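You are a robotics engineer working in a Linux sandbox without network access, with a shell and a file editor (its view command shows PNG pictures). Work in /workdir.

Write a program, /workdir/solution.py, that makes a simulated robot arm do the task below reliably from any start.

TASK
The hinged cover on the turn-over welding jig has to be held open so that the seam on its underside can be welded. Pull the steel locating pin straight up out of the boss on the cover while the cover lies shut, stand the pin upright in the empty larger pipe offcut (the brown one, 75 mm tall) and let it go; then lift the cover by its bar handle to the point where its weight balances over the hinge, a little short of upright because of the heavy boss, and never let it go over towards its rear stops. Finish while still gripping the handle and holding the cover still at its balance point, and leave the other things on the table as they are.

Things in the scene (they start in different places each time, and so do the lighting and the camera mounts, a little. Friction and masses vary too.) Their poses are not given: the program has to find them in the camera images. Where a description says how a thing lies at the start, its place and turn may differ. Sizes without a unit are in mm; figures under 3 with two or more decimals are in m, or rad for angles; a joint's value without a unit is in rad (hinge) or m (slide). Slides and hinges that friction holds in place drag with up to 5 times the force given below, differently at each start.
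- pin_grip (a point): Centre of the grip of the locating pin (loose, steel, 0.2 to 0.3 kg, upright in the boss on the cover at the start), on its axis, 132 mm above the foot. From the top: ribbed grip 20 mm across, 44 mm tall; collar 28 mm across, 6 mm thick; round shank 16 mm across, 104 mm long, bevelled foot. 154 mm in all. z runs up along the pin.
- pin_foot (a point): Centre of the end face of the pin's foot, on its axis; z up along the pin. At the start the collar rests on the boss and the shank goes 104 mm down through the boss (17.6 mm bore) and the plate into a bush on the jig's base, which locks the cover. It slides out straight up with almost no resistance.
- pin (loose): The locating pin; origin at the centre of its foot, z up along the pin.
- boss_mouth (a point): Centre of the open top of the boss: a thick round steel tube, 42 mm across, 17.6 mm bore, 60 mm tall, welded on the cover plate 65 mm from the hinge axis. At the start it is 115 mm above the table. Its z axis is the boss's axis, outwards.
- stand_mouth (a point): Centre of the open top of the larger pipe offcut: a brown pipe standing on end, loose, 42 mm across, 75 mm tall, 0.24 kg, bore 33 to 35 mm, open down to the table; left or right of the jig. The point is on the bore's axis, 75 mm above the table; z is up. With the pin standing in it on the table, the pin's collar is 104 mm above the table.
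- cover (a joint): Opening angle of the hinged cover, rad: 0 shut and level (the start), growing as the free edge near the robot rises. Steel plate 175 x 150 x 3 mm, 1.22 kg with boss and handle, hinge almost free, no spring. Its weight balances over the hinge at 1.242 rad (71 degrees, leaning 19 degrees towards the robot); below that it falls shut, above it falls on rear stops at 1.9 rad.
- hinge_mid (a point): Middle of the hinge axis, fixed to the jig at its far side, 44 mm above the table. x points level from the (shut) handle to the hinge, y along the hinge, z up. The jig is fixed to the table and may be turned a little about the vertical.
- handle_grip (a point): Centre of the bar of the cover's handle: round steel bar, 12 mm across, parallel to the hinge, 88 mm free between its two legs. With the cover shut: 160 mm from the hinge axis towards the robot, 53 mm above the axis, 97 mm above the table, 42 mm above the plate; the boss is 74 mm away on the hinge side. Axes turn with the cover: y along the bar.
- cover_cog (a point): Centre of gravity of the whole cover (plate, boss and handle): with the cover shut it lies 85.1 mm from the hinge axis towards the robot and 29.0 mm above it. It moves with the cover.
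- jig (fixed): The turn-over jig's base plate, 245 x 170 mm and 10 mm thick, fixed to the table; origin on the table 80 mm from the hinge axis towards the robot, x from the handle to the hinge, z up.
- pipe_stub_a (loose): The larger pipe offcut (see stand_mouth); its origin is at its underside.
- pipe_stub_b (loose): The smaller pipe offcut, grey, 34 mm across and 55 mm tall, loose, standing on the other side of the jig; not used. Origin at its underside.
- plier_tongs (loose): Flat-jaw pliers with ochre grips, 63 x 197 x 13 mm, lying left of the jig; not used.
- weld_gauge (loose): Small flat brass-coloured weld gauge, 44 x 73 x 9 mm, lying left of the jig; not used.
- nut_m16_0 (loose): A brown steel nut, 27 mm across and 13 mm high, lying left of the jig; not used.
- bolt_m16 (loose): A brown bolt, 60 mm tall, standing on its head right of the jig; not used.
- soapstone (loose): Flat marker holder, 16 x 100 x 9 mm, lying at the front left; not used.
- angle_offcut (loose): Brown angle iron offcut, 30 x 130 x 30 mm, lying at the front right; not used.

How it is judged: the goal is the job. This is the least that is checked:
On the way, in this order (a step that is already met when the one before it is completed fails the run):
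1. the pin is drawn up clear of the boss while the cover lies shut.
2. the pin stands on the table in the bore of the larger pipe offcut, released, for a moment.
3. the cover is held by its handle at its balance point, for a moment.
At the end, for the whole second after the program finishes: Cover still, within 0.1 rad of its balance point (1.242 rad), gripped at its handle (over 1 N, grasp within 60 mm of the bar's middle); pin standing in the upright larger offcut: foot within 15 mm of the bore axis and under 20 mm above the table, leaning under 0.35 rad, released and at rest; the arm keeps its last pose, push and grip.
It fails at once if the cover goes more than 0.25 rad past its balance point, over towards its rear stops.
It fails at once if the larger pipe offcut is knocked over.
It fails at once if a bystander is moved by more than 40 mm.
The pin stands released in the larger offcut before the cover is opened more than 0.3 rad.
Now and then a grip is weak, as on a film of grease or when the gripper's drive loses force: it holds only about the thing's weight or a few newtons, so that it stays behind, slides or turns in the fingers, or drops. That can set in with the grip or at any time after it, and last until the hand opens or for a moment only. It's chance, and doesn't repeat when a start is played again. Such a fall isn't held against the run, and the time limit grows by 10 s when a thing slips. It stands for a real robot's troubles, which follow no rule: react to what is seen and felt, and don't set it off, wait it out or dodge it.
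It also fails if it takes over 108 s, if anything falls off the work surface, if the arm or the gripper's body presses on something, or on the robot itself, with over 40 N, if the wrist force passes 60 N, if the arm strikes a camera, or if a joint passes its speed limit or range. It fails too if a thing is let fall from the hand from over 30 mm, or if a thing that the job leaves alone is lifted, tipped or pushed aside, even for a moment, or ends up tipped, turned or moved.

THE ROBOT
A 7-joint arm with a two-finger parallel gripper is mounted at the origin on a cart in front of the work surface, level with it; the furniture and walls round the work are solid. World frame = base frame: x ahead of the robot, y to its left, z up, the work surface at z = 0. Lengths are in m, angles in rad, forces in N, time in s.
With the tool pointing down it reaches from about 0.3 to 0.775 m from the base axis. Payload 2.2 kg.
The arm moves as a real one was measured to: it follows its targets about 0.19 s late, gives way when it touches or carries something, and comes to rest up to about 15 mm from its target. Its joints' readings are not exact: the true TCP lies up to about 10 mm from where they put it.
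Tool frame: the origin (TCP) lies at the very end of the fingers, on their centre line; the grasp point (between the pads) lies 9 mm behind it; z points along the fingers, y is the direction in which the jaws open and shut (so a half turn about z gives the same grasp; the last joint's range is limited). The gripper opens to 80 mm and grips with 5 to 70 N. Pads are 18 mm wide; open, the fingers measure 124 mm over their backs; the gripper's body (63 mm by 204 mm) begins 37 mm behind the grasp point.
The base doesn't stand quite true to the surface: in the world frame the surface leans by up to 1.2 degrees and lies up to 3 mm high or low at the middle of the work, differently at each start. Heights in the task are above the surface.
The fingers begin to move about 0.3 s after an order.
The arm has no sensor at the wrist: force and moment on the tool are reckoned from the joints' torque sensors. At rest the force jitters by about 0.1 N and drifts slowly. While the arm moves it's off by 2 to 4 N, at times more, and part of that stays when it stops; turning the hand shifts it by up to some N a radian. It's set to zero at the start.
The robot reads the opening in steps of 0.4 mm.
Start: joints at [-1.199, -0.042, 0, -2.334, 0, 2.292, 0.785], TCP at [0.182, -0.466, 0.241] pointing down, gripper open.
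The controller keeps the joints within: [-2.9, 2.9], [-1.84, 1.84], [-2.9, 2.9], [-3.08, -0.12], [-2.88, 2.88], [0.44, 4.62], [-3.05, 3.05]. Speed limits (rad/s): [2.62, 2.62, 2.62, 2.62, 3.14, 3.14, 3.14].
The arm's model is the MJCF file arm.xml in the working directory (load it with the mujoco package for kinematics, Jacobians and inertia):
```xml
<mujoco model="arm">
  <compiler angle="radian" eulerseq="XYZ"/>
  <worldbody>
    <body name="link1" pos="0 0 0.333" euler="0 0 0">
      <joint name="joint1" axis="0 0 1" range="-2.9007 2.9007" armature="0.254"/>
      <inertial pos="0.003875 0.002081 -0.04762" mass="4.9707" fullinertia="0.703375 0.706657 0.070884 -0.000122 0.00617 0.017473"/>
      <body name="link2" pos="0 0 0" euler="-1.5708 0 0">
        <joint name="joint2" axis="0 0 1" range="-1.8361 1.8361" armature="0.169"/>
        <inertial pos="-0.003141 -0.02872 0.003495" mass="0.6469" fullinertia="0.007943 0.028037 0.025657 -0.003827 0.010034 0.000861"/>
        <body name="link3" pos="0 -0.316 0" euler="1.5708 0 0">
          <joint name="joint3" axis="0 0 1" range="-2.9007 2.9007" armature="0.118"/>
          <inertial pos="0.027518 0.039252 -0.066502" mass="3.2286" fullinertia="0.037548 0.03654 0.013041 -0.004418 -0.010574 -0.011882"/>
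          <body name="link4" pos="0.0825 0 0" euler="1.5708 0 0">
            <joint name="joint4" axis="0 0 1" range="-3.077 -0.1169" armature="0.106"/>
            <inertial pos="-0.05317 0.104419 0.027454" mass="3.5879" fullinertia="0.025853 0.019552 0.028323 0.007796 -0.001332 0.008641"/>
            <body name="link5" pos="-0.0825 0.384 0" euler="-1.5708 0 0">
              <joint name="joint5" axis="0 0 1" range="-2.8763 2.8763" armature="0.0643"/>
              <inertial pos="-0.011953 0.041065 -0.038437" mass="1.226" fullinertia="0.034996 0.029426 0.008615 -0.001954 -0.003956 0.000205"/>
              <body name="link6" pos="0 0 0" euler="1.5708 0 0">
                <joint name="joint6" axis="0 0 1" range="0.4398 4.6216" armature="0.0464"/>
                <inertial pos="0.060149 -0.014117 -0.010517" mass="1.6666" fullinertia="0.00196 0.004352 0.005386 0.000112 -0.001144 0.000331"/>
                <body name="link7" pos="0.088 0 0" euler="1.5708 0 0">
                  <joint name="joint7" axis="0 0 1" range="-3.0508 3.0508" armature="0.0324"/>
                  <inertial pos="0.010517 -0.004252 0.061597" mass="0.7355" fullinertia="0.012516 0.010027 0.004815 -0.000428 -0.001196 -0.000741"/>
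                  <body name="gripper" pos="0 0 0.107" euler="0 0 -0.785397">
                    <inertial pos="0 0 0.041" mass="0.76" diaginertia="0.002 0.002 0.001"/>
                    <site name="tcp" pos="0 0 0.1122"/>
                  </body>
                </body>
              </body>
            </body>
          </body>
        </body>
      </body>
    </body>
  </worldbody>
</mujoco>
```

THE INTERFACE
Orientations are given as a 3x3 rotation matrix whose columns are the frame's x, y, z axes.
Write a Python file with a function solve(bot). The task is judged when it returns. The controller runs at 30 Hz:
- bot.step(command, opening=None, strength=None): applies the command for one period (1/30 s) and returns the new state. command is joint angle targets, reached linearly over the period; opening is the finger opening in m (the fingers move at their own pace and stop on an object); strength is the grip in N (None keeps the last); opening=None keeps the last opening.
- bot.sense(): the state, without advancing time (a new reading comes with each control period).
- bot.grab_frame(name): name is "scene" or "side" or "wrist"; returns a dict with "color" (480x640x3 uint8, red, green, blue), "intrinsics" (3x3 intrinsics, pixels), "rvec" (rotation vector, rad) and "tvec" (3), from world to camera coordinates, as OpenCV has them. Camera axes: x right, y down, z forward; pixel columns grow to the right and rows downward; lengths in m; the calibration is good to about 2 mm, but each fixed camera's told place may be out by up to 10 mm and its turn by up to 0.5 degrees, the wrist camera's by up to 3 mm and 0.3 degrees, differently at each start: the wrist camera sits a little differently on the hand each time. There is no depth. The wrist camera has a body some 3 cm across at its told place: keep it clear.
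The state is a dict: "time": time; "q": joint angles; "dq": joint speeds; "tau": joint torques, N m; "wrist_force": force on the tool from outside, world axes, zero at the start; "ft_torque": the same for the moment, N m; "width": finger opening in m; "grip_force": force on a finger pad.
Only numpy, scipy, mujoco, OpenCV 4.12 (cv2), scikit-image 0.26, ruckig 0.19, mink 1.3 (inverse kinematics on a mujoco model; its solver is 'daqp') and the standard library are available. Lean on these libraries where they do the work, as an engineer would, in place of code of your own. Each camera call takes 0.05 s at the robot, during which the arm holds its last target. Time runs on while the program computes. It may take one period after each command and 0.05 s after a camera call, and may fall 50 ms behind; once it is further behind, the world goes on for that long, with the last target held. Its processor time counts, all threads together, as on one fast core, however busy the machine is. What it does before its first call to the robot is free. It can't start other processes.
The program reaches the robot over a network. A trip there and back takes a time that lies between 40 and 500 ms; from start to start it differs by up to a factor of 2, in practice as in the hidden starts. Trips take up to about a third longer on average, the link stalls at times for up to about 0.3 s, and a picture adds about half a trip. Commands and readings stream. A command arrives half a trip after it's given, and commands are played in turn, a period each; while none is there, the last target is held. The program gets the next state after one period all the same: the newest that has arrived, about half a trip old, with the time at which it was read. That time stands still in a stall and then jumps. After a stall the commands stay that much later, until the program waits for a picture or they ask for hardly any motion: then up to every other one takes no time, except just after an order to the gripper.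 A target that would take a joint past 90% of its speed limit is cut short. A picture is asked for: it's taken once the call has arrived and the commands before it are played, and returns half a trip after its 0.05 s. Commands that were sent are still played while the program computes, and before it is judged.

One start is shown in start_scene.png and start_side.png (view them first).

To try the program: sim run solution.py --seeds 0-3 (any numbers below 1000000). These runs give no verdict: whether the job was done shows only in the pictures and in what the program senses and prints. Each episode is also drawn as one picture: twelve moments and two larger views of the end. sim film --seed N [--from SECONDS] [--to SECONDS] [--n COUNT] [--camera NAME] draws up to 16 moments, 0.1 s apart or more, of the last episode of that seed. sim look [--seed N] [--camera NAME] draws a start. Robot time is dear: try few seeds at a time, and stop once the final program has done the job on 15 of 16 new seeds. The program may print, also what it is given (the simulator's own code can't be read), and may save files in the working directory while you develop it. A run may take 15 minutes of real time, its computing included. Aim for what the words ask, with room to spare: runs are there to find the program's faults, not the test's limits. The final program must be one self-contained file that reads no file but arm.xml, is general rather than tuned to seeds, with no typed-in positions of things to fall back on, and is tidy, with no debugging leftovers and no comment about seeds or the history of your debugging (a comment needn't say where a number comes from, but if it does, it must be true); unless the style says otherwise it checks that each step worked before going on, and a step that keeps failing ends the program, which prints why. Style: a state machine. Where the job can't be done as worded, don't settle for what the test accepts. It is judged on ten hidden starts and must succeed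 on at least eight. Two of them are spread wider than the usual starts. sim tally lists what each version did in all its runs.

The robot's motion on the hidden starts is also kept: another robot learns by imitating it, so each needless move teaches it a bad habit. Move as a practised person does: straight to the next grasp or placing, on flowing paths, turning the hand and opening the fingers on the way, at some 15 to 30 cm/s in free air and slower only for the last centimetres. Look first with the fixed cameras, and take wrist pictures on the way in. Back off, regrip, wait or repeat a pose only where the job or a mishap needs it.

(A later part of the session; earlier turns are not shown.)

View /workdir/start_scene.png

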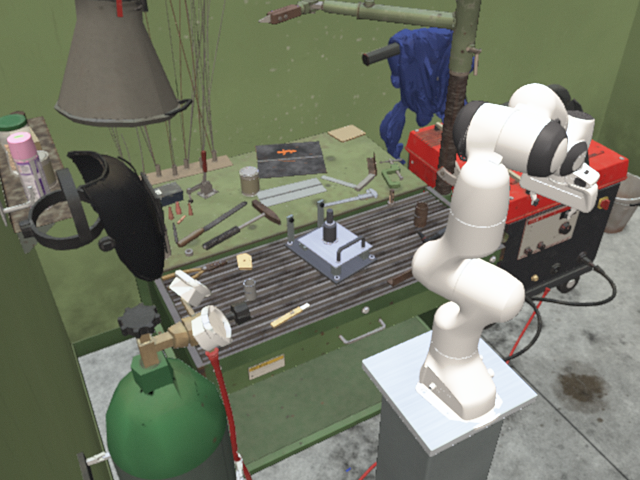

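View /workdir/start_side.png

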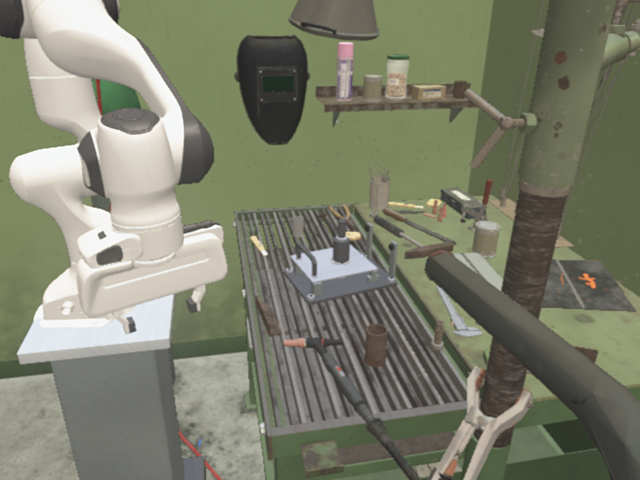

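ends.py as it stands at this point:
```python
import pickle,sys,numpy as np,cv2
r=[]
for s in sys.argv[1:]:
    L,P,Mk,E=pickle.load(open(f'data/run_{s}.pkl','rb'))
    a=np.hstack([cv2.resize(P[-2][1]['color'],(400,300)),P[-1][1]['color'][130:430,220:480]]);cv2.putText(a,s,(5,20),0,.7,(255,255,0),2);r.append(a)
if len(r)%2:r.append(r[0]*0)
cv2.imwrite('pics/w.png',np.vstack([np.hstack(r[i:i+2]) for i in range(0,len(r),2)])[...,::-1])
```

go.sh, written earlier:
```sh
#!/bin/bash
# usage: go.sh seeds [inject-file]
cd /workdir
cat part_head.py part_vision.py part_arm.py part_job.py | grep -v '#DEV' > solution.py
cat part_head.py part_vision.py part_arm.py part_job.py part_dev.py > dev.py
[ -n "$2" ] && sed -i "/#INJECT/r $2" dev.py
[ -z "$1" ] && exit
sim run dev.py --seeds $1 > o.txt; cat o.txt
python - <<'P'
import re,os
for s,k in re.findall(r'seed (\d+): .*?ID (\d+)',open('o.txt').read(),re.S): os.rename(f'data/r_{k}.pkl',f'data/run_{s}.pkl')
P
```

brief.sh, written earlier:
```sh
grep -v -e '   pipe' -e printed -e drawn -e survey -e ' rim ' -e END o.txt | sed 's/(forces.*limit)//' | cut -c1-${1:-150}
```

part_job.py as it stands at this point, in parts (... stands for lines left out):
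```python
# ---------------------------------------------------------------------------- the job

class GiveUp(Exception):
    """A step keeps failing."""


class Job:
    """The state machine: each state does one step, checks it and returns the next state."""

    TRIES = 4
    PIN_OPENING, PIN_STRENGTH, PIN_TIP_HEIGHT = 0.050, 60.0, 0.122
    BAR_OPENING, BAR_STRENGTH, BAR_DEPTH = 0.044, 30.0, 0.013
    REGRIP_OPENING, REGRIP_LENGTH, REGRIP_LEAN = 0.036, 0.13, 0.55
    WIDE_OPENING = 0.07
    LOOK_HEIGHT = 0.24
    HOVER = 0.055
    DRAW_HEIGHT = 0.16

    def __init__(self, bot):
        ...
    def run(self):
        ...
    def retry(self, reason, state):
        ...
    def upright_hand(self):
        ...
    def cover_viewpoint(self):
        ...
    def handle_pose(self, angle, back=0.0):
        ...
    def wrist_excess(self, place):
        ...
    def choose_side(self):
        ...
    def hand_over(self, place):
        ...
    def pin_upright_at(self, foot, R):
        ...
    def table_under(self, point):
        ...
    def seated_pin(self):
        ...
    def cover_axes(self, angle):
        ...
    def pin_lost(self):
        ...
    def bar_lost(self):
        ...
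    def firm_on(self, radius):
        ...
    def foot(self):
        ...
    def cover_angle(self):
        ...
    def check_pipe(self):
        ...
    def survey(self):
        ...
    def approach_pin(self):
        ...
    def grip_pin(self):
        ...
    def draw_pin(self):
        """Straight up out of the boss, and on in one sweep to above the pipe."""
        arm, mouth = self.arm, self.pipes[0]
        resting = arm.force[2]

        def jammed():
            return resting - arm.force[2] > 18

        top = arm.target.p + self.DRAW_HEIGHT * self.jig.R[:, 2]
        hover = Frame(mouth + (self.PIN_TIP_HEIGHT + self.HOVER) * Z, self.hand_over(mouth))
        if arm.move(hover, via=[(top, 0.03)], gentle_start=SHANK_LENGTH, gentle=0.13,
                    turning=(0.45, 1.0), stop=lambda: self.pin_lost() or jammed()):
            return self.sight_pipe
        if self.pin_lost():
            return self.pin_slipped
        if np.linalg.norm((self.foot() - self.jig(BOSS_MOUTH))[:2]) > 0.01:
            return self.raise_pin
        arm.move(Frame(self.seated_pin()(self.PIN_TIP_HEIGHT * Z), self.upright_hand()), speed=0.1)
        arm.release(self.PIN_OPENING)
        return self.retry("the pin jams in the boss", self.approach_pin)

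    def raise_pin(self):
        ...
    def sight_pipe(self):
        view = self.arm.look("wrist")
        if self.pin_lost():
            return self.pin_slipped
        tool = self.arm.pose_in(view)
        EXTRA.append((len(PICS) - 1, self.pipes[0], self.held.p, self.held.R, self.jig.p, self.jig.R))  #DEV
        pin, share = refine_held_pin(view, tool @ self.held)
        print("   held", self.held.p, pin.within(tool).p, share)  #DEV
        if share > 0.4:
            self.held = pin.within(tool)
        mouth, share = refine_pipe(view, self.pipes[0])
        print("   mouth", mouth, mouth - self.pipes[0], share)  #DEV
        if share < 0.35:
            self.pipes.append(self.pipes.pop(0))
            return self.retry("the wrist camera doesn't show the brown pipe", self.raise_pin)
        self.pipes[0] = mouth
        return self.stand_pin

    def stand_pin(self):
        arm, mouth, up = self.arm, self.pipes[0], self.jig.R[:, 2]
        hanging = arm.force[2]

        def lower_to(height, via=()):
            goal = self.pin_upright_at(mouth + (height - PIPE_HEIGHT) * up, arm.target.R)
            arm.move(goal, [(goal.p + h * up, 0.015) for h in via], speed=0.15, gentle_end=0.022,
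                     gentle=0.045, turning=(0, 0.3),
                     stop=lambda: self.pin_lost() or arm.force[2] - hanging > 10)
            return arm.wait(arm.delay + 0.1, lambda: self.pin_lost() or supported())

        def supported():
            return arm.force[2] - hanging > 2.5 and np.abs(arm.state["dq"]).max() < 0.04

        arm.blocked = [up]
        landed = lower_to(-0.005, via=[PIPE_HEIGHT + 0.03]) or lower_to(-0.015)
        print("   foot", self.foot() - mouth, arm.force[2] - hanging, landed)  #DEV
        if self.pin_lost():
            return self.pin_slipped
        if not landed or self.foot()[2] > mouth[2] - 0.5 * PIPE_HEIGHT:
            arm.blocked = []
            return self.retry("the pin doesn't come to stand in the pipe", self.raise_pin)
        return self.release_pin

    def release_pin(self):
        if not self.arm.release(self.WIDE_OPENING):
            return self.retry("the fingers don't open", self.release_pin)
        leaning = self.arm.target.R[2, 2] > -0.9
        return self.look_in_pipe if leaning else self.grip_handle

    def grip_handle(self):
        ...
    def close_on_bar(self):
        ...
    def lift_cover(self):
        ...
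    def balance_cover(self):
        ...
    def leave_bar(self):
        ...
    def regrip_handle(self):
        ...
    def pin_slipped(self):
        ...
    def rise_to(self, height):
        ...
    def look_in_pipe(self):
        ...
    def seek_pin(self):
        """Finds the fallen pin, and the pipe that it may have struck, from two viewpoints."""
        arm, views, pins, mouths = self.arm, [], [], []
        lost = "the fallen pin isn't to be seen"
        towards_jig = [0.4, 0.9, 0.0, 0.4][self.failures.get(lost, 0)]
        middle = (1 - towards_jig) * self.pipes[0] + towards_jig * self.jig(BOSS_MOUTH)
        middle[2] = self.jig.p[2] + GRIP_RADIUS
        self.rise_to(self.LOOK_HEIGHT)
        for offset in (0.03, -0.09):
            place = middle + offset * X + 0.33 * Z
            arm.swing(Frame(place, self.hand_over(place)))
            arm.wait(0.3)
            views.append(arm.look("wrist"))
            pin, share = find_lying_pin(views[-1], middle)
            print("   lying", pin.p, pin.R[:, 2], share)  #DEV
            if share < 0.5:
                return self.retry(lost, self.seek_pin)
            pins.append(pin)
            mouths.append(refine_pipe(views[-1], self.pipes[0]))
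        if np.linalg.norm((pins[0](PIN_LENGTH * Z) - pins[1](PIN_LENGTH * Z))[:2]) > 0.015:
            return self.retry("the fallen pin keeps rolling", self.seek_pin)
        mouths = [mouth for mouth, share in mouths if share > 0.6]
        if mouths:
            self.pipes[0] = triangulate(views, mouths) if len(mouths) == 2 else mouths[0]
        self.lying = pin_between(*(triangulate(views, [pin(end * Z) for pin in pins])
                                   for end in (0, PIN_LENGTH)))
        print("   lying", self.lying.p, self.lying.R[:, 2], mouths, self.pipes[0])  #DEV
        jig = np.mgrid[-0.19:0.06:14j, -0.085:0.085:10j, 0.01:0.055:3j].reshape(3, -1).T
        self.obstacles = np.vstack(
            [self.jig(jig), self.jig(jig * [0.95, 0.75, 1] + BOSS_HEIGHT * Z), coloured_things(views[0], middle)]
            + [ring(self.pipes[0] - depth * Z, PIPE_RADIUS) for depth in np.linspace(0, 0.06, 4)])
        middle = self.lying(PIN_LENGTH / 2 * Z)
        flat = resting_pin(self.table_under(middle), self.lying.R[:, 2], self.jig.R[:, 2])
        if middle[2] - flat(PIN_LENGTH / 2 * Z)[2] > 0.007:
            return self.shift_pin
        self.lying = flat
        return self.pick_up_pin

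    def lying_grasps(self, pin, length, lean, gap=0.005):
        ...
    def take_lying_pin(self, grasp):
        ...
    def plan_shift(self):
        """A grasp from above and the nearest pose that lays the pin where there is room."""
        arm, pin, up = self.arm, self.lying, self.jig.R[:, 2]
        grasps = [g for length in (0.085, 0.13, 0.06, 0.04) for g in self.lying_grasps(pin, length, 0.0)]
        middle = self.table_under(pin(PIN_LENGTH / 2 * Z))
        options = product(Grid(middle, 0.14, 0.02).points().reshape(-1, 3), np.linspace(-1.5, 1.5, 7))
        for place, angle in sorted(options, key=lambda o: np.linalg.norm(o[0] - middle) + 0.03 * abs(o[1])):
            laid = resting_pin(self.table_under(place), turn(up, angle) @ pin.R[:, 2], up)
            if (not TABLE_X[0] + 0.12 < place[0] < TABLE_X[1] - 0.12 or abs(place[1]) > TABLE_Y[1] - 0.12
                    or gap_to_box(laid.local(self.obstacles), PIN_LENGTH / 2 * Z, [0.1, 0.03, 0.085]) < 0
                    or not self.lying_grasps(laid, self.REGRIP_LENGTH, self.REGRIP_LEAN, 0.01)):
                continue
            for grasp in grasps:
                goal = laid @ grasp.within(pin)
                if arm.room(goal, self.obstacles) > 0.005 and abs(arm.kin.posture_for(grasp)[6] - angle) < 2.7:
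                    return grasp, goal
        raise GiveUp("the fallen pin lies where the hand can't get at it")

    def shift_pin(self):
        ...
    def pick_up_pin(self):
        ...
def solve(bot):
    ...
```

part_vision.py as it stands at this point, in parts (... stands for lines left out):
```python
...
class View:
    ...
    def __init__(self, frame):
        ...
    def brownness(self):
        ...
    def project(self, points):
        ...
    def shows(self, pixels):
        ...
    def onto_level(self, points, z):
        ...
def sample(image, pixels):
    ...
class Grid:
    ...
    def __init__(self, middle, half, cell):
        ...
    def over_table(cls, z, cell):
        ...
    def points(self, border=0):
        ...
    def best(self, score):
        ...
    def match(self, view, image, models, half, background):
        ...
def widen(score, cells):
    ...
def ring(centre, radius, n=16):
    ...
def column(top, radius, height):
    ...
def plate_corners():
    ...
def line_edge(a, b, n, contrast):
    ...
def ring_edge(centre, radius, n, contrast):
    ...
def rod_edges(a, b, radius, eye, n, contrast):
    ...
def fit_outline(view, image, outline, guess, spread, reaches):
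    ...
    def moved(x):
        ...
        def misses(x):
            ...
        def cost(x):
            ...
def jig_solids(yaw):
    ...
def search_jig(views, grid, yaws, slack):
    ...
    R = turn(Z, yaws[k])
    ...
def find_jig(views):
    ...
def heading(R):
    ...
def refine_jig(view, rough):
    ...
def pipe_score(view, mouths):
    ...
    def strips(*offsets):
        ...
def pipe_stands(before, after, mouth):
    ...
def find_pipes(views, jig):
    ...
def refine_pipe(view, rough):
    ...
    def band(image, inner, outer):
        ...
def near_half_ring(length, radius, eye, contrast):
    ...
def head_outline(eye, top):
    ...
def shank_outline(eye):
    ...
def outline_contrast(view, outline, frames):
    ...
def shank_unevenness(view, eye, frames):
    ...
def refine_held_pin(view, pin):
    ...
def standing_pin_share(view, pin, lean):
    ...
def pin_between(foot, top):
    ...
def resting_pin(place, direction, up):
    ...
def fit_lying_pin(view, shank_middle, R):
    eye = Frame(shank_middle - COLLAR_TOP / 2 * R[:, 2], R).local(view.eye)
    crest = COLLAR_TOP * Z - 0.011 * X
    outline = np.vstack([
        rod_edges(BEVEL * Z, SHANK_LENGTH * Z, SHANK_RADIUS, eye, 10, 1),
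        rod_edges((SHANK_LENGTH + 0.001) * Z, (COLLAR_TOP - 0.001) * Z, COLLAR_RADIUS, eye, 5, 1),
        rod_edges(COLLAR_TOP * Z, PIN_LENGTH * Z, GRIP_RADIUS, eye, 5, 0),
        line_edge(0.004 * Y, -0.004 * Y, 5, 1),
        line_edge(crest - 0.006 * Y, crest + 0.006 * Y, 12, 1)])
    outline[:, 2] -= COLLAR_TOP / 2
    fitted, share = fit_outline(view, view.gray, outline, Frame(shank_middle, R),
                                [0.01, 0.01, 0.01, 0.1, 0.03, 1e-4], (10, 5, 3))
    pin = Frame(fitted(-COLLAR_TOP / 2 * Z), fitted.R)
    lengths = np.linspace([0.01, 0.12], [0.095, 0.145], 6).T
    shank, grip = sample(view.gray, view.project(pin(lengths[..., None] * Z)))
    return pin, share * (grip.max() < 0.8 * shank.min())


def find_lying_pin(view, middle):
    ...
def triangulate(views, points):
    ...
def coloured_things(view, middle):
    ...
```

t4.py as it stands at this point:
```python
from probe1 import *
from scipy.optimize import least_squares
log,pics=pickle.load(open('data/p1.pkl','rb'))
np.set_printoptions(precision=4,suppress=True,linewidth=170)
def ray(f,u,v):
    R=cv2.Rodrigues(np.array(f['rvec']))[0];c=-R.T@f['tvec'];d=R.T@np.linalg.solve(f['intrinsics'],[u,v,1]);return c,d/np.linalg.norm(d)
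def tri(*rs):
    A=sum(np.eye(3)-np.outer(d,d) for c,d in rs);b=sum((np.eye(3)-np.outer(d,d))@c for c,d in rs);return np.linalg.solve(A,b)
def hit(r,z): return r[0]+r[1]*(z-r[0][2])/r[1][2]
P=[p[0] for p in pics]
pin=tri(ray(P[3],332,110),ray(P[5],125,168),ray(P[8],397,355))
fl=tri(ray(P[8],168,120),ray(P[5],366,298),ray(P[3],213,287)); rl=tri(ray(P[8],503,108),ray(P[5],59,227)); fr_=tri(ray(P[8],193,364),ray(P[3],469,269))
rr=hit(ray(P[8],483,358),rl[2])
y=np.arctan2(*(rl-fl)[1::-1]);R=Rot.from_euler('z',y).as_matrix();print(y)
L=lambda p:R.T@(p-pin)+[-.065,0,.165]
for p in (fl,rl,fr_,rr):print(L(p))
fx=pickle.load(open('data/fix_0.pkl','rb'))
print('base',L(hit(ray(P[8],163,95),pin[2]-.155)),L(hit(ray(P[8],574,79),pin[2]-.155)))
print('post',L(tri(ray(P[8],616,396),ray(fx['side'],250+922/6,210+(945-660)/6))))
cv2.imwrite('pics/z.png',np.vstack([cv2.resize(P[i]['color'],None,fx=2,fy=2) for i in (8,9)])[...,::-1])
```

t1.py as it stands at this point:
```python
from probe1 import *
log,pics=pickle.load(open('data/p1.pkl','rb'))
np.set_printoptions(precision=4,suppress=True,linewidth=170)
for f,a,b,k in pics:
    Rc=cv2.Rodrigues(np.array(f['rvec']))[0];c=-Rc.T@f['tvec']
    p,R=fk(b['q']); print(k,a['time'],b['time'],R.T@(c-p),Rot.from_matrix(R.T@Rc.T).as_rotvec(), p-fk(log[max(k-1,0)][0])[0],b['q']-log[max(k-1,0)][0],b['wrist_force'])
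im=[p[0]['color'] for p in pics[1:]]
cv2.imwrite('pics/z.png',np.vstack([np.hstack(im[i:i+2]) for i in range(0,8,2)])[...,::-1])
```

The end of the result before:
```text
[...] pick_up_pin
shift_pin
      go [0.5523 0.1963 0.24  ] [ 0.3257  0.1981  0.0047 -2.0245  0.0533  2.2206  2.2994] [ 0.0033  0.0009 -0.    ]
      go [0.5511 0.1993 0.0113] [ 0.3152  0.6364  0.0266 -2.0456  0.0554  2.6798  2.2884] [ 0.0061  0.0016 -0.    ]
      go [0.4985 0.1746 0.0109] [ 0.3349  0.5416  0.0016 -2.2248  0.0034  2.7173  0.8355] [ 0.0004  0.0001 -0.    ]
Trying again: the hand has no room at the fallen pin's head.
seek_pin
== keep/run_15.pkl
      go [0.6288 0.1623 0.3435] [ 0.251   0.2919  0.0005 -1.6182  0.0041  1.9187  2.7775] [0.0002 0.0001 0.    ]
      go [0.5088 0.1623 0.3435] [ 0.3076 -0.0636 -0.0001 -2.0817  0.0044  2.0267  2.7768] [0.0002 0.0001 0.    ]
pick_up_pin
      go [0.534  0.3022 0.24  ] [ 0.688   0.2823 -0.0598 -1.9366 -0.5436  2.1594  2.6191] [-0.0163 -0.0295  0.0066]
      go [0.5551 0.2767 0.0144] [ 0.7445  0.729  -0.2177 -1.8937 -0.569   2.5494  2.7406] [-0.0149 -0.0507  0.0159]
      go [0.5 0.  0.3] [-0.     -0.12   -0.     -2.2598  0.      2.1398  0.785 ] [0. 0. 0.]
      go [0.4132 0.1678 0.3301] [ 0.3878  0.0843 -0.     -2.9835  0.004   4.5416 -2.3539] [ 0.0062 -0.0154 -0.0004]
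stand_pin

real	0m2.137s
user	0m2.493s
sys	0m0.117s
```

```bash
cd /workdir; python - <<'E'
s=open('part_job.py').read()
a=s.index("        jig = np.mgrid");b=s.index("        middle = self.lying(")
s=s[:a]+'''        pipe = [ring(self.pipes[0] - depth * Z, PIPE_RADIUS) for depth in np.linspace(0, 0.06, 4)]
        self.obstacles = np.vstack([self.jig(jig_points()), coloured_things(views[0], middle), *pipe])
'''+s[b:]
s=s.replace('''class GiveUp''','''def jig_points():
    """Points on the jig's base, cover, boss, handle and rear stops, in its own frame."""
    blocks = [np.mgrid[-0.19:0.06:14j, -0.085:0.085:10j, 0.0:0.01:2j],
              np.mgrid[-0.175:0.0:10j, -0.075:0.075:9j, 0.03:0.055:2j],
              np.mgrid[-0.086:-0.044:3j, -0.021:0.021:3j, 0.075:0.115:3j],
              np.mgrid[-0.166:-0.154:2j, -0.056:0.056:7j, 0.08:0.103:2j],
              np.mgrid[0.035:0.055:2j, -0.075:0.075:9j, 0.03:0.115:5j]]
    return np.vstack([block.reshape(3, -1).T for block in blocks])


class GiveUp''')
open('part_job.py','w').write(s)
E
./go.sh 12-15 inj_drop.py >/dev/null; bash brief.sh 130| grep -v -e match -e jig; python ends.py 12 13 14 15; sim tally | tail -2
```

View /workdir/pics/w.png

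```text
seed 12: ran (61.88 s, 0.56 s of it while the program computed)
  peaks : {'wrist_N': 15.95, 'joint_speed': 0.57}
    1.26 approach_pin w=0.0803 g=0.0
    4.71 grip_pin w=0.0499 g=0.0
    6.93 draw_pin w=0.0191 g=60.0
       INJECT 0.003
    9.11 pin_slipped w=0.0039 g=0.0
    Trying again: the pin slips out of the fingers.
    9.83 seek_pin w=0.0090 g=0.0
       lying [0.6554 0.1714 0.0196] [-0.7656  0.6433  0.0008] 0.7543859649122807
       lying [0.6562 0.1742 0.019 ] [-0.7605  0.6492 -0.0126] 0.7894736842105263
       lying [0.6555 0.1725 0.0202] [-0.7676  0.6408  0.0094] [array([0.5014, 0.2689, 0.0792]), array([0.5   , 0.2704, 0.082 ])] [
    13.66 pick_up_pin w=0.0499 g=0.0
    13.66 shift_pin w=0.0499 g=0.0
    Trying again: the hand has no room at the fallen pin's head.
    23.79 seek_pin w=0.0211 g=0.0
       lying [0.5587 0.2181 0.0188] [0.5981 0.8013 0.0108] 0.7368421052631579
       lying [0.5591 0.2207 0.0176] [0.592  0.8054 0.0303] 0.7894736842105263
       lying [0.559  0.2197 0.0186] [0.5958 0.8031 0.0097] [array([0.5015, 0.2698, 0.0777]), array([0.5   , 0.2705, 0.0819])] [0.5
    30.59 pick_up_pin w=0.0359 g=0.0
    43.74 stand_pin w=0.0261 g=60.0
       foot [ 0.0018 -0.0004 -0.0772] 2.5173948645856066 True
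    46.70 release_pin w=0.0261 g=60.0
    47.39 look_in_pipe w=0.0316 g=0.0
       in pipe 0.9027777777777778
    53.02 grip_handle w=0.0698 g=0.0
    54.98 close_on_bar w=0.0441 g=0.0
    56.06 lift_cover w=0.0113 g=30.0
    58.27 balance_cover w=0.0113 g=30.0
       bar [-0.0019 -0.0041  0.1734] 1.2401158175671942 0.01131 29.99727487564087 0.002774068445832619
    Done: the cover is held at 1.240 rad.
       WEAK 1 [(8.7, 4.8)]
seed 13: ran (54.03 s, 0.48 s of it while the program computed)
  peaks : {'wrist_N': 14.04, 'joint_speed': 0.61}
    0.95 approach_pin w=0.0803 g=0.0
    4.21 grip_pin w=0.0499 g=0.0
    6.38 draw_pin w=0.0191 g=60.0
       INJECT 0.012
    8.68 pin_slipped w=0.0031 g=0.0
    Trying again: the pin slips out of the fingers.
    9.42 seek_pin w=0.0082 g=0.0
       lying [0.5801 0.1538 0.0202] [-0.283   0.9591 -0.0014] 0.8771929824561403
       lying [0.5791 0.1559 0.019 ] [-0.2735  0.9618 -0.007 ] 0.7543859649122807
       lying [0.5802 0.1547 0.0153] [-0.2836  0.9584  0.0313] [array([0.5422, 0.4003, 0.0821]), array([0.5407, 0.4019, 0.0841])] [
    12.92 pick_up_pin w=0.0499 g=0.0
    12.92 shift_pin w=0.0499 g=0.0
    Trying again: the hand has no room at the fallen pin's head.
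    20.06 seek_pin w=0.0234 g=0.0
       lying [0.6303 0.2019 0.0192] [-0.9566  0.2914 -0.0051] 0.8947368421052632
       lying [0.6315 0.204  0.0158] [-0.9549  0.2967 -0.0097] 0.8596491228070176
       lying [0.6308 0.2028 0.0184] [-0.9569  0.289   0.0294] [array([0.5423, 0.4006, 0.0819]), array([0.5408, 0.4019, 0.084 ])] [
    25.93 pick_up_pin w=0.0359 g=0.0
    36.08 stand_pin w=0.0191 g=59.7
       foot [ 0.0018 -0.0016 -0.0775] 2.901702315982674 True
    39.03 release_pin w=0.0191 g=59.7
    39.67 look_in_pipe w=0.0261 g=0.0
       in pipe 0.7777777777777778
    45.08 grip_handle w=0.0698 g=0.0
    47.55 close_on_bar w=0.0441 g=0.0
    48.52 lift_cover w=0.0113 g=30.0
    50.74 balance_cover w=0.0113 g=30.0
       bar [-0.0048 -0.0047  0.1717] 1.223047641623114 0.01131 29.998632967472076 0.002722697353808211
    Done: the cover is held at 1.223 rad.
       WEAK 3 [(8.24, 31.2), (19.95, 16.3), (39.58, 5.0)]
seed 14: ran (41.88 s, 1.13 s of it while the program computed)
  peaks : {'wrist_N': 3.98, 'joint_speed': 0.49}
    1.11 approach_pin w=0.0803 g=0.0
    4.33 grip_pin w=0.0499 g=0.0
    6.53 draw_pin w=0.0191 g=60.0
       INJECT 0.003
    8.70 pin_slipped w=0.0047 g=0.0
    Trying again: the pin slips out of the fingers.
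    9.43 seek_pin w=0.0121 g=0.0
       lying [0.5906 0.0887 0.0157] [-0.3356  0.942   0.0015] 0.7192982456140351
       lying [0.5931 0.0919 0.0169] [-0.3587  0.9334 -0.0038] 0.7719298245614035
       lying [0.5903 0.0909 0.0248] [-0.3343  0.9388 -0.0823] [array([0.5538, 0.2678, 0.0783]), array([0.5527, 0.2699, 0.0797])] [
    13.14 pick_up_pin w=0.0499 g=0.0
    13.14 shift_pin w=0.0499 g=0.0
    Trying again: the hand has no room at the fallen pin's head.
    21.19 seek_pin w=0.0211 g=0.0
       lying [0.5978 0.1782 0.0144] [-0.9585 -0.2852  0.0015] 0.7017543859649122
       lying [0.36   0.293  0.0169] [ 0.4577 -0.8891  0.0011] 0.7368421052631579
    Trying again: the fallen pin keeps rolling.
    27.27 seek_pin w=0.0359 g=0.0
       lying [0.5977 0.1784 0.0144] [-0.9579 -0.287   0.0014] 0.7017543859649122
       lying [0.3601 0.2926 0.0177] [ 0.4602 -0.8878  0.0012] 0.7368421052631579
    Trying again: the fallen pin keeps rolling.
    31.34 seek_pin w=0.0359 g=0.0
       lying [0.5977 0.1785 0.014 ] [-0.9581 -0.2863 -0.0004] 0.7017543859649122
       lying [0.3599 0.2932 0.0162] [ 0.4591 -0.8884  0.0004] 0.7192982456140351
    Trying again: the fallen pin keeps rolling.
    35.43 seek_pin w=0.0359 g=0.0
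       lying [0.5977 0.1784 0.0143] [-0.9582 -0.286   0.0001] 0.7017543859649122
       lying [0.3601 0.293  0.0169] [ 0.4574 -0.8893  0.001 ] 0.7368421052631579
    Giving up: the fallen pin keeps rolling.
       WEAK 1 [(8.3, 4.8)]
seed 15: ran (39.21 s, 0.18 s of it while the program computed)
  peaks : {'wrist_N': 15.78, 'joint_speed': 0.55}
    1.12 approach_pin w=0.0803 g=0.0
    4.40 grip_pin w=0.0499 g=0.0
    6.57 draw_pin w=0.0191 g=60.0
       INJECT 0.003
    9.00 pin_slipped w=0.0031 g=0.0
    Trying again: the pin slips out of the fingers.
    9.83 seek_pin w=0.0105 g=0.0
       lying [0.6126 0.1781 0.0174] [-0.38    0.9248  0.0159] 0.8947368421052632
       lying [0.61   0.1794 0.0195] [-0.3577  0.9338  0.0104] 0.7192982456140351
       lying [0.6133 0.1797 0.0098] [-0.3852  0.9186  0.0881] [array([0.6143, 0.2445, 0.0831]), array([0.612 , 0.2454, 0.0876])] [
    13.53 pick_up_pin w=0.0499 g=0.0
    23.96 stand_pin w=0.0191 g=59.3
       foot [ 0.0002  0.0012 -0.0773] 2.6388620330835755 True
    26.32 release_pin w=0.0191 g=59.3
    26.98 look_in_pipe w=0.0269 g=0.0
       in pipe 0.7083333333333334
    30.56 grip_handle w=0.0698 g=0.0
    32.60 close_on_bar w=0.0441 g=0.0
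    33.63 lift_cover w=0.0113 g=30.0
    35.85 balance_cover w=0.0113 g=30.0
       bar [-0.001  -0.0042  0.1681] 1.2450655698058337 0.01131 30.00330537557602 0.002857207438976789
    Done: the cover is held at 1.245 rad.
       WEAK 2 [(8.58, 4.8), (26.89, 6.6)]
4 run
version 9, dev.py: 4 runs, on seeds 12-15; peak wrist force 16 N, highest fall 134 mm, largest shift of a thing to be left alone 0 mm
The program as it stands hasn't run.
```

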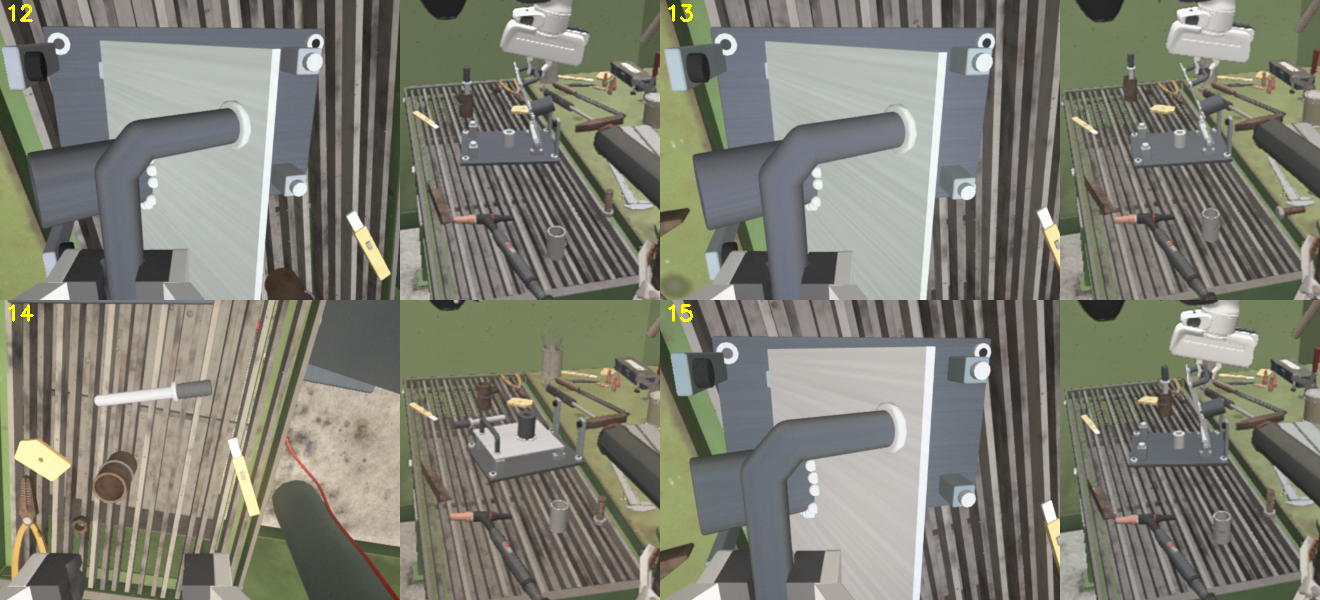

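```bash
cd /workdir; cat > t13.py <<'E'
import pickle,sys,numpy as np
np.set_printoptions(precision=1,suppress=True,linewidth=200)
for s in sys.argv[1:]:
    L,P,Mk,E=pickle.load(open(f'data/run_{s}.pkl','rb'));m={n:i for i,n in Mk}
    if 'release_pin' not in m: continue
    a,b=m['stand_pin'],m['release_pin'];F=np.array([l[0]['wrist_force'] for l in L]);base=np.median(F[a+18:b-6],axis=0)
    e=b
    while L[e][0]['grip_force']>55:e+=1
    e-=1
    print(s,'rest',(F[a]-base)[2].round(1),'end',F[e]-base,'dz',round(1e3*(L[e][3]-L[e][1])[2],1),'tilt',(L[e][4][:2,2]*1e3).round(0),F[b-8:b+12,2]-base[2])
E
python t13.py 4 5 6 7 8 9 10 11 12 13 15
```

```text
4 rest -0.7 end [-0.6 -0.1  4.9] dz 6.6 tilt [  6. -17.] [-0.1  0.1  0.2  0.1 17.8  1.6  4.9  4.4  5.1  4.8  5.1  5.2  4.9  5.   4.8  4.5  4.6  4.7  4.7  4.8]
5 rest -1.2 end [-1.7  1.2  3.2] dz 5.6 tilt [  5. -11.] [-0.5 -0.7  0.4  0.5 -0.3  9.3  1.1  2.9  3.4  3.5  3.7  3.7  3.3  3.3  3.3  3.2  3.1  2.9  3.3  3.3]
6 rest -1.2 end [-0.7 -0.   5.5] dz 6.4 tilt [  5. -16.] [-0.9 -0.5 -0.  -0.5 -0.  15.4  1.5  3.9  3.1  3.1  3.5  3.6  4.2  4.2  4.2  4.2  5.2  5.2  5.3  5.6]
7 rest -1.0 end [ 0.4 -2.4  3. ] dz 4.3 tilt [16. -4.] [ 1.2 -0.8 -0.8 -0.7 -0.5  3.4  1.7  3.6  2.9  3.1  3.2  3.   3.2  3.2  3.   3.   3.   3.   3.   3. ]
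8 rest -1.8 end [-0.2  1.2  2.9] dz 7.1 tilt [ 12. -20.] [-0.5 -0.2  0.7 -0.1 -0.4  1.4  2.5  3.   3.   3.3  3.5  3.3  3.5  3.3  3.1  3.   3.1  3.2  2.9  2.6]
9 rest -1.0 end [-1.5  1.2  6.2] dz 9.4 tilt [-9. 39.] [-0.8 -0.3 -1.  -1.4 -0.2  8.1  2.6  2.1  2.9  3.8  4.7  5.   4.9  5.5  5.7  6.1  6.   6.3  6.2  6.2]
10 rest -2.0 end [-1.2 -0.8  4.8] dz 7.5 tilt [ -4. -15.] [-0.1 -0.2 -0.3  1.   0.4  8.   0.9  2.7  3.   3.6  3.6  3.8  4.7  4.6  4.5  4.3  4.4  4.6  4.9  4.9]
11 rest 0.0 end [-1.3 -0.8  6.2] dz 8.1 tilt [ 12. -14.] [-1.3 -1.2 -0.3 -0.5  5.1  2.5  2.4  3.8  4.   5.   5.2  5.4  6.1  6.2  6.   5.8  5.9  6.1  6.1  6.1]
12 rest -1.6 end [-1.5  0.6  3.1] dz 12.7 tilt [765. 414.] [0.9 1.  0.9 1.  1.  1.  1.  1.4 1.5 1.6 1.7 1.8 2.5 3.7 3.5 3.6 4.1 3.7 3.3 3.4]
13 rest -1.0 end [-2.2 -1.3  4.6] dz 12.5 tilt [705. 522.] [-0.3 -0.1  0.2  0.6  0.7  1.5  2.3  2.8  3.1  3.6  3.6  4.2  5.   5.   5.1  4.8  4.7  4.6  4.6  4.6]
15 rest -2.7 end [ 0.  -0.3  0.1] dz 2.8 tilt [805. 326.] [ 0.3  0.3 -0.7 -1.4 -0.4  0.  -0.4 -0.3 -0.3 -0.2 -0.5 -0.1 -0.3 -0.1  0.1  0.3  0.2  0.2  0.1  0.1]
```

```bash
cd /workdir; python - <<'E'
s=open('part_job.py').read()
a=s.index("    def stand_pin");b=s.index("        if self.pin_lost():\n            return self.pin_slipped\n        if not landed")
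s=s[:a]+'''    def stand_pin(self):
        """Lowers the pin, upright, down the pipe's axis until the table bears it."""
        arm, mouth, up = self.arm, self.pipes[0], self.jig.R[:, 2]
        felt = []

        def support():
            return arm.force[2] - np.median(felt)

        def struck():
            felt.append(arm.force[2])
            return self.pin_lost() or support() > 8

        def borne():
            return self.pin_lost() or (support() > 2.2 and np.abs(arm.state["dq"]).max() < 0.04)

        def lower_to(height, via=()):
            goal = self.pin_upright_at(mouth + (height - PIPE_HEIGHT) * up, arm.target.R)
            arm.move(goal, [(goal.p + h * up, 0.015) for h in via], speed=0.15, gentle_end=0.022,
                     gentle=0.045, turning=(0, 0.3), stop=struck)
            return arm.wait(arm.delay + 0.2, borne)

        arm.blocked = [up]
        landed = lower_to(-0.006, via=[PIPE_HEIGHT + 0.03]) or lower_to(-0.016)
        print("   foot", self.foot() - mouth, support(), landed)  #DEV
'''+s[b:]
s=s.replace("0.036, 0.13, 0.55","0.036, 0.135, 0.55").replace("(0.085, 0.13, 0.06","(0.085, 0.135, 0.06")
open('part_job.py','w').write(s)
s=open('part_vision.py').read()
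s=s.replace('''    shank, grip = sample(view.gray, view.project(pin(lengths[..., None] * Z)))
    return pin, share * (grip.max() < 0.8 * shank.min())''','''    shank, grip = sample(view.color, view.project(pin(lengths[..., None] * Z)))
    colourless = (shank.min(axis=1) > 0.8 * shank.max(axis=1)).all()
    return pin, share * (colourless and grip.max() < 0.85 * shank.min())''')
open('part_vision.py','w').write(s)
E
./go.sh; cat > t14.py <<'E'
from dev import *
L,P,Mk,E=pickle.load(open('data/run_14.pkl','rb'))
for i in range(4,9): f,s=find_lying_pin(View(P[i][1]),np.array([.57,.17,.014]));print(f.p,s)
f=pickle.load(open('data/fix_0.pkl','rb'));cv2.imwrite('pics/z.png',np.hstack([f['scene']['color'],f['side']['color']])[...,::-1])
E
python t14.py
```

View /workdir/pics/z.png

```text
   match [0.7018 0.5965 0.     0.     0.     0.     0.     0.    ]
[0.5941 0.09   0.0157] 0.7017543859649122
   match [0.7719 0.4912 0.     0.     0.     0.     0.     0.    ]
[0.593  0.0919 0.0167] 0.7719298245614035
   match [0.4561 0.6491 0.     0.     0.     0.     0.3333 0.    ]
[0.5968 0.181  0.0139] 0.6491228070175439
   match [0.614  0.7018 0.     0.     0.     0.     0.     0.    ]
[0.5974 0.184  0.0135] 0.7017543859649122
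   match [0.4912 0.6667 0.     0.     0.     0.     0.     0.    ]
[0.5968 0.1811 0.0139] 0.6666666666666666
```

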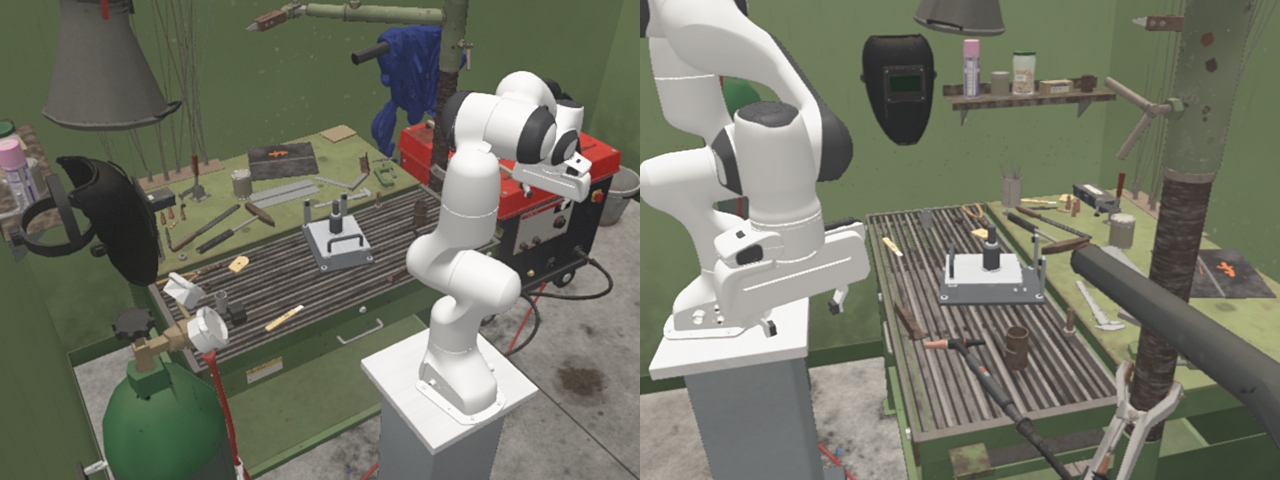

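```bash
cd /workdir; cat > t15.py <<'E'
from dev import *
f=pickle.load(open('data/fix_0.pkl','rb'));V=[View(f['scene']),View(f['side'])]
def T(n,a,b):
    P=[v.camera(np.linalg.solve(v.K,[*p,1])) for v,p in zip(V,(a,b))];x=triangulate(V,P);print(n,x,[v.project(x) for v in V])
T('wrap top',(449,70),(548,175));T('tube',(355,58),(440,260));T('Tbar',(468,48),(505,112));T('clamp',(436,180),(505,395));T('boomtip',(248,28),(492,22))
E
python t15.py
cat > inj_mix.py <<'E'
_step = Spy.step
def step(s, q, **k):
    name, start = MARKS[-1][1], MARKS[-1][0]; n = len(LOG) - start
    first = [m[1] for m in MARKS].count(name) == 1; v = int(PICS[0][1]['color'].sum()) % 2
    for state, at, op, dur in (('draw_pin', (2, 12)[v], .026, 8), ('lift_cover', (12, 22)[v], .06, 14)):
        if first and name == state and n == at: k = dict(opening=op); s.shut = len(LOG) + dur; print('   INJECT', state)
    if getattr(s, 'shut', 0) == len(LOG): k = dict(opening=0.0)
    return _step(s, q, **k)
Spy.step = step
def other(self): self.side = 1.0
Job.choose_side = other
E
./go.sh 16-18 inj_mix.py >/dev/null; bash brief.sh 130; python ends.py 16 17 18; sim tally | tail -2
```

View /workdir/pics/w.png

```text
wrap top [ 0.6999 -0.5415  0.4145] [array([448.5384,  67.6043]), array([544.7514, 180.0926])]
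tube [ 0.7474 -0.3005  0.3345] [array([377.0168, 104.2936]), array([479.5848, 181.6442])]
Tbar [ 0.6261 -0.5446  0.5054] [array([467.8395,  46.655 ]), array([503.3367, 115.032 ])]
clamp [ 0.6948 -0.5141  0.0197] [array([433.3909, 175.6617]), array([498.0618, 403.3528])]
boomtip [0.9367 0.0311 0.5911] [array([248.0457,  28.4642]), array([492.2506,  21.412 ])]
seed 16: ran (30.96 s, 0.05 s of it while the program computed)
  peaks : {'wrist_N': 30.98, 'joint_speed': 0.42}
       jig [ 0.6494 -0.0044 -0.    ] -0.04999999999999998 0.80316794 1.0 0.25000000000000006
    1.21 approach_pin w=0.0803 g=0.0
       jig [ 0.6534 -0.027   0.0097] [-0.0176 -0.0088 -0.0775] 0.7142857142857143 0.8333333333333334
    5.13 grip_pin w=0.0004 g=0.0
    Trying again: the fingers get no firm hold of the pin.
    7.27 approach_pin w=0.0066 g=11.6
       jig [ 0.6531 -0.0266  0.0094] [-0.0183 -0.0085 -0.0768] 0.7619047619047619 0.8194444444444444
    8.72 grip_pin w=0.0499 g=0.0
    10.98 draw_pin w=0.0191 g=60.0
       INJECT draw_pin
    12.48 pin_slipped w=0.0047 g=0.0
    Trying again: the pin slips out of the fingers.
    13.19 approach_pin w=0.0097 g=0.0
       jig [ 0.6533 -0.0271  0.0096] [-0.0171 -0.0095 -0.0769] 0.7202380952380952 0.8194444444444444
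    14.47 grip_pin w=0.0499 g=0.0
    16.75 draw_pin w=0.0191 g=60.0
    19.16 sight_pipe w=0.0191 g=60.0
       held [-0.0007  0.      0.1227] [ 0.0003 -0.0014  0.1251] 0.6979166666666666
       mouth [0.5164 0.2173 0.0829] [ 0.0039 -0.0041 -0.0009] 0.7
    19.61 stand_pin w=0.0191 g=60.0
       foot [ 0.0024 -0.0012 -0.0782] 2.481342779494445 True
    21.51 release_pin w=0.0191 g=60.0
    22.23 grip_handle w=0.0265 g=0.0
    24.39 close_on_bar w=0.0441 g=0.0
       stands 0.73238736
    25.43 lift_cover w=0.0113 g=30.0
       INJECT lift_cover
    27.67 balance_cover w=0.0148 g=0.8
       bar [-0.0025 -0.0011  0.1775] 1.2371179620599326 0.01131 30.000260174274445 0.004511023768807857
    Done: the cover is held at 1.237 rad.
       WEAK 1 [(22.13, 5.5)]
seed 17: ran (39.49 s, 0.1 s of it while the program computed)
  peaks : {'wrist_N': 31.06, 'joint_speed': 0.59}
       jig [ 0.6614 -0.0404 -0.    ] -0.04999999999999998 0.77756464 1.0 0.2889333333333333
    1.38 approach_pin w=0.0803 g=0.0
       jig [ 0.6655 -0.0559  0.0064] [ 0.0026 -0.0137 -0.0699] 0.6607142857142857 0.8472222222222222
    5.40 grip_pin w=0.0004 g=0.0
    Trying again: the fingers get no firm hold of the pin.
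    7.70 approach_pin w=0.0059 g=10.3
       jig [ 0.6652 -0.0556  0.0062] [ 0.0024 -0.0138 -0.0691] 0.8035714285714286 0.7916666666666666
    9.37 grip_pin w=0.0499 g=0.0
    11.69 draw_pin w=0.0191 g=60.0
       INJECT draw_pin
    12.96 pin_slipped w=0.0016 g=0.0
    Trying again: the pin slips out of the fingers.
    13.69 approach_pin w=0.0066 g=0.0
       jig [ 0.6654 -0.0562  0.0062] [ 0.002  -0.0133 -0.0697] 0.6666666666666666 0.8055555555555556
    15.07 grip_pin w=0.0499 g=0.0
    17.41 draw_pin w=0.0191 g=60.0
    19.82 sight_pipe w=0.0191 g=60.0
       held [ 0.0014 -0.      0.1241] [ 0.0029 -0.0012  0.1238] 0.75
       mouth [0.5441 0.1906 0.0845] [ 0.0017 -0.0095  0.0045] 0.6875
    20.38 stand_pin w=0.0191 g=60.0
       foot [ 0.0023 -0.0014 -0.0756] 3.2651372268003334 True
    22.23 release_pin w=0.0191 g=60.0
    22.96 grip_handle w=0.0257 g=0.0
    25.12 close_on_bar w=0.0441 g=0.0
       stands 0.7795101
    26.22 lift_cover w=0.0113 g=30.0
       INJECT lift_cover
    Trying again: the handle slips out of the fingers.
    28.43 regrip_handle w=0.0016 g=0.0
    32.40 close_on_bar w=0.0441 g=0.0
    33.50 lift_cover w=0.0113 g=30.0
    35.73 balance_cover w=0.0113 g=30.0
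       bar [-0.0034 -0.0057  0.1719] 1.2310126874180367 0.01131 30.00009298324585 0.0015555264742549253
    Done: the cover is held at 1.231 rad.
       WEAK 3 [(12.39, 32.0), (22.87, 16.8), (27.27, 7.5)]
seed 18: ran (30.7 s, 0.05 s of it while the program computed)
  peaks : {'wrist_N': 32.84, 'joint_speed': 0.37}
       jig [0.5878 0.0226 0.    ] -0.2 0.80846864 1.0 0.2333333333333333
    1.13 approach_pin w=0.0803 g=0.0
       jig [0.5957 0.0078 0.0088] [-0.0029 -0.0222 -0.2127] 0.6666666666666666 0.8055555555555556
    5.17 grip_pin w=0.0004 g=0.0
    Trying again: the fingers get no firm hold of the pin.
    7.28 approach_pin w=0.0074 g=11.4
       jig [0.5954 0.008  0.0094] [-0.0033 -0.025  -0.2115] 0.7738095238095238 0.8194444444444444
    8.69 grip_pin w=0.0499 g=0.0
    10.97 draw_pin w=0.0191 g=60.0
       INJECT draw_pin
    12.47 pin_slipped w=0.0039 g=0.0
    Trying again: the pin slips out of the fingers.
    13.17 approach_pin w=0.0097 g=0.0
       jig [0.5953 0.007  0.0084] [-0.0028 -0.021  -0.213 ] 0.6785714285714286 0.7638888888888888
    14.43 grip_pin w=0.0499 g=0.0
    16.69 draw_pin w=0.0191 g=60.0
    19.06 sight_pipe w=0.0191 g=60.0
       held [-0.0011  0.      0.1233] [ 0.0002 -0.0008  0.1241] 0.6666666666666666
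       mouth [0.5511 0.2654 0.0872] [0.0064 0.0003 0.0057] 0.7375
    19.48 stand_pin w=0.0191 g=60.0
       foot [ 0.0019 -0.0004 -0.0792] 2.8693631347917457 True
    21.35 release_pin w=0.0191 g=60.0
    22.02 grip_handle w=0.0257 g=0.0
    24.23 close_on_bar w=0.0441 g=0.0
       stands 0.6682188
    25.24 lift_cover w=0.0113 g=30.0
       INJECT lift_cover
    27.47 balance_cover w=0.0160 g=2.3
       bar [ 0.0016 -0.0003  0.1811] 1.2600347221322326 0.00975 29.22586340457201 0.0021159060924937174
    Done: the cover is held at 1.260 rad.
       WEAK 2 [(21.92, 32.1), (26.55, 6.2)]
3 run
version 10, dev.py: 3 runs, on seeds 16-18; peak wrist force 33 N, highest fall 30 mm, largest shift of a thing to be left alone 0 mm
The program as it stands hasn't run.
```

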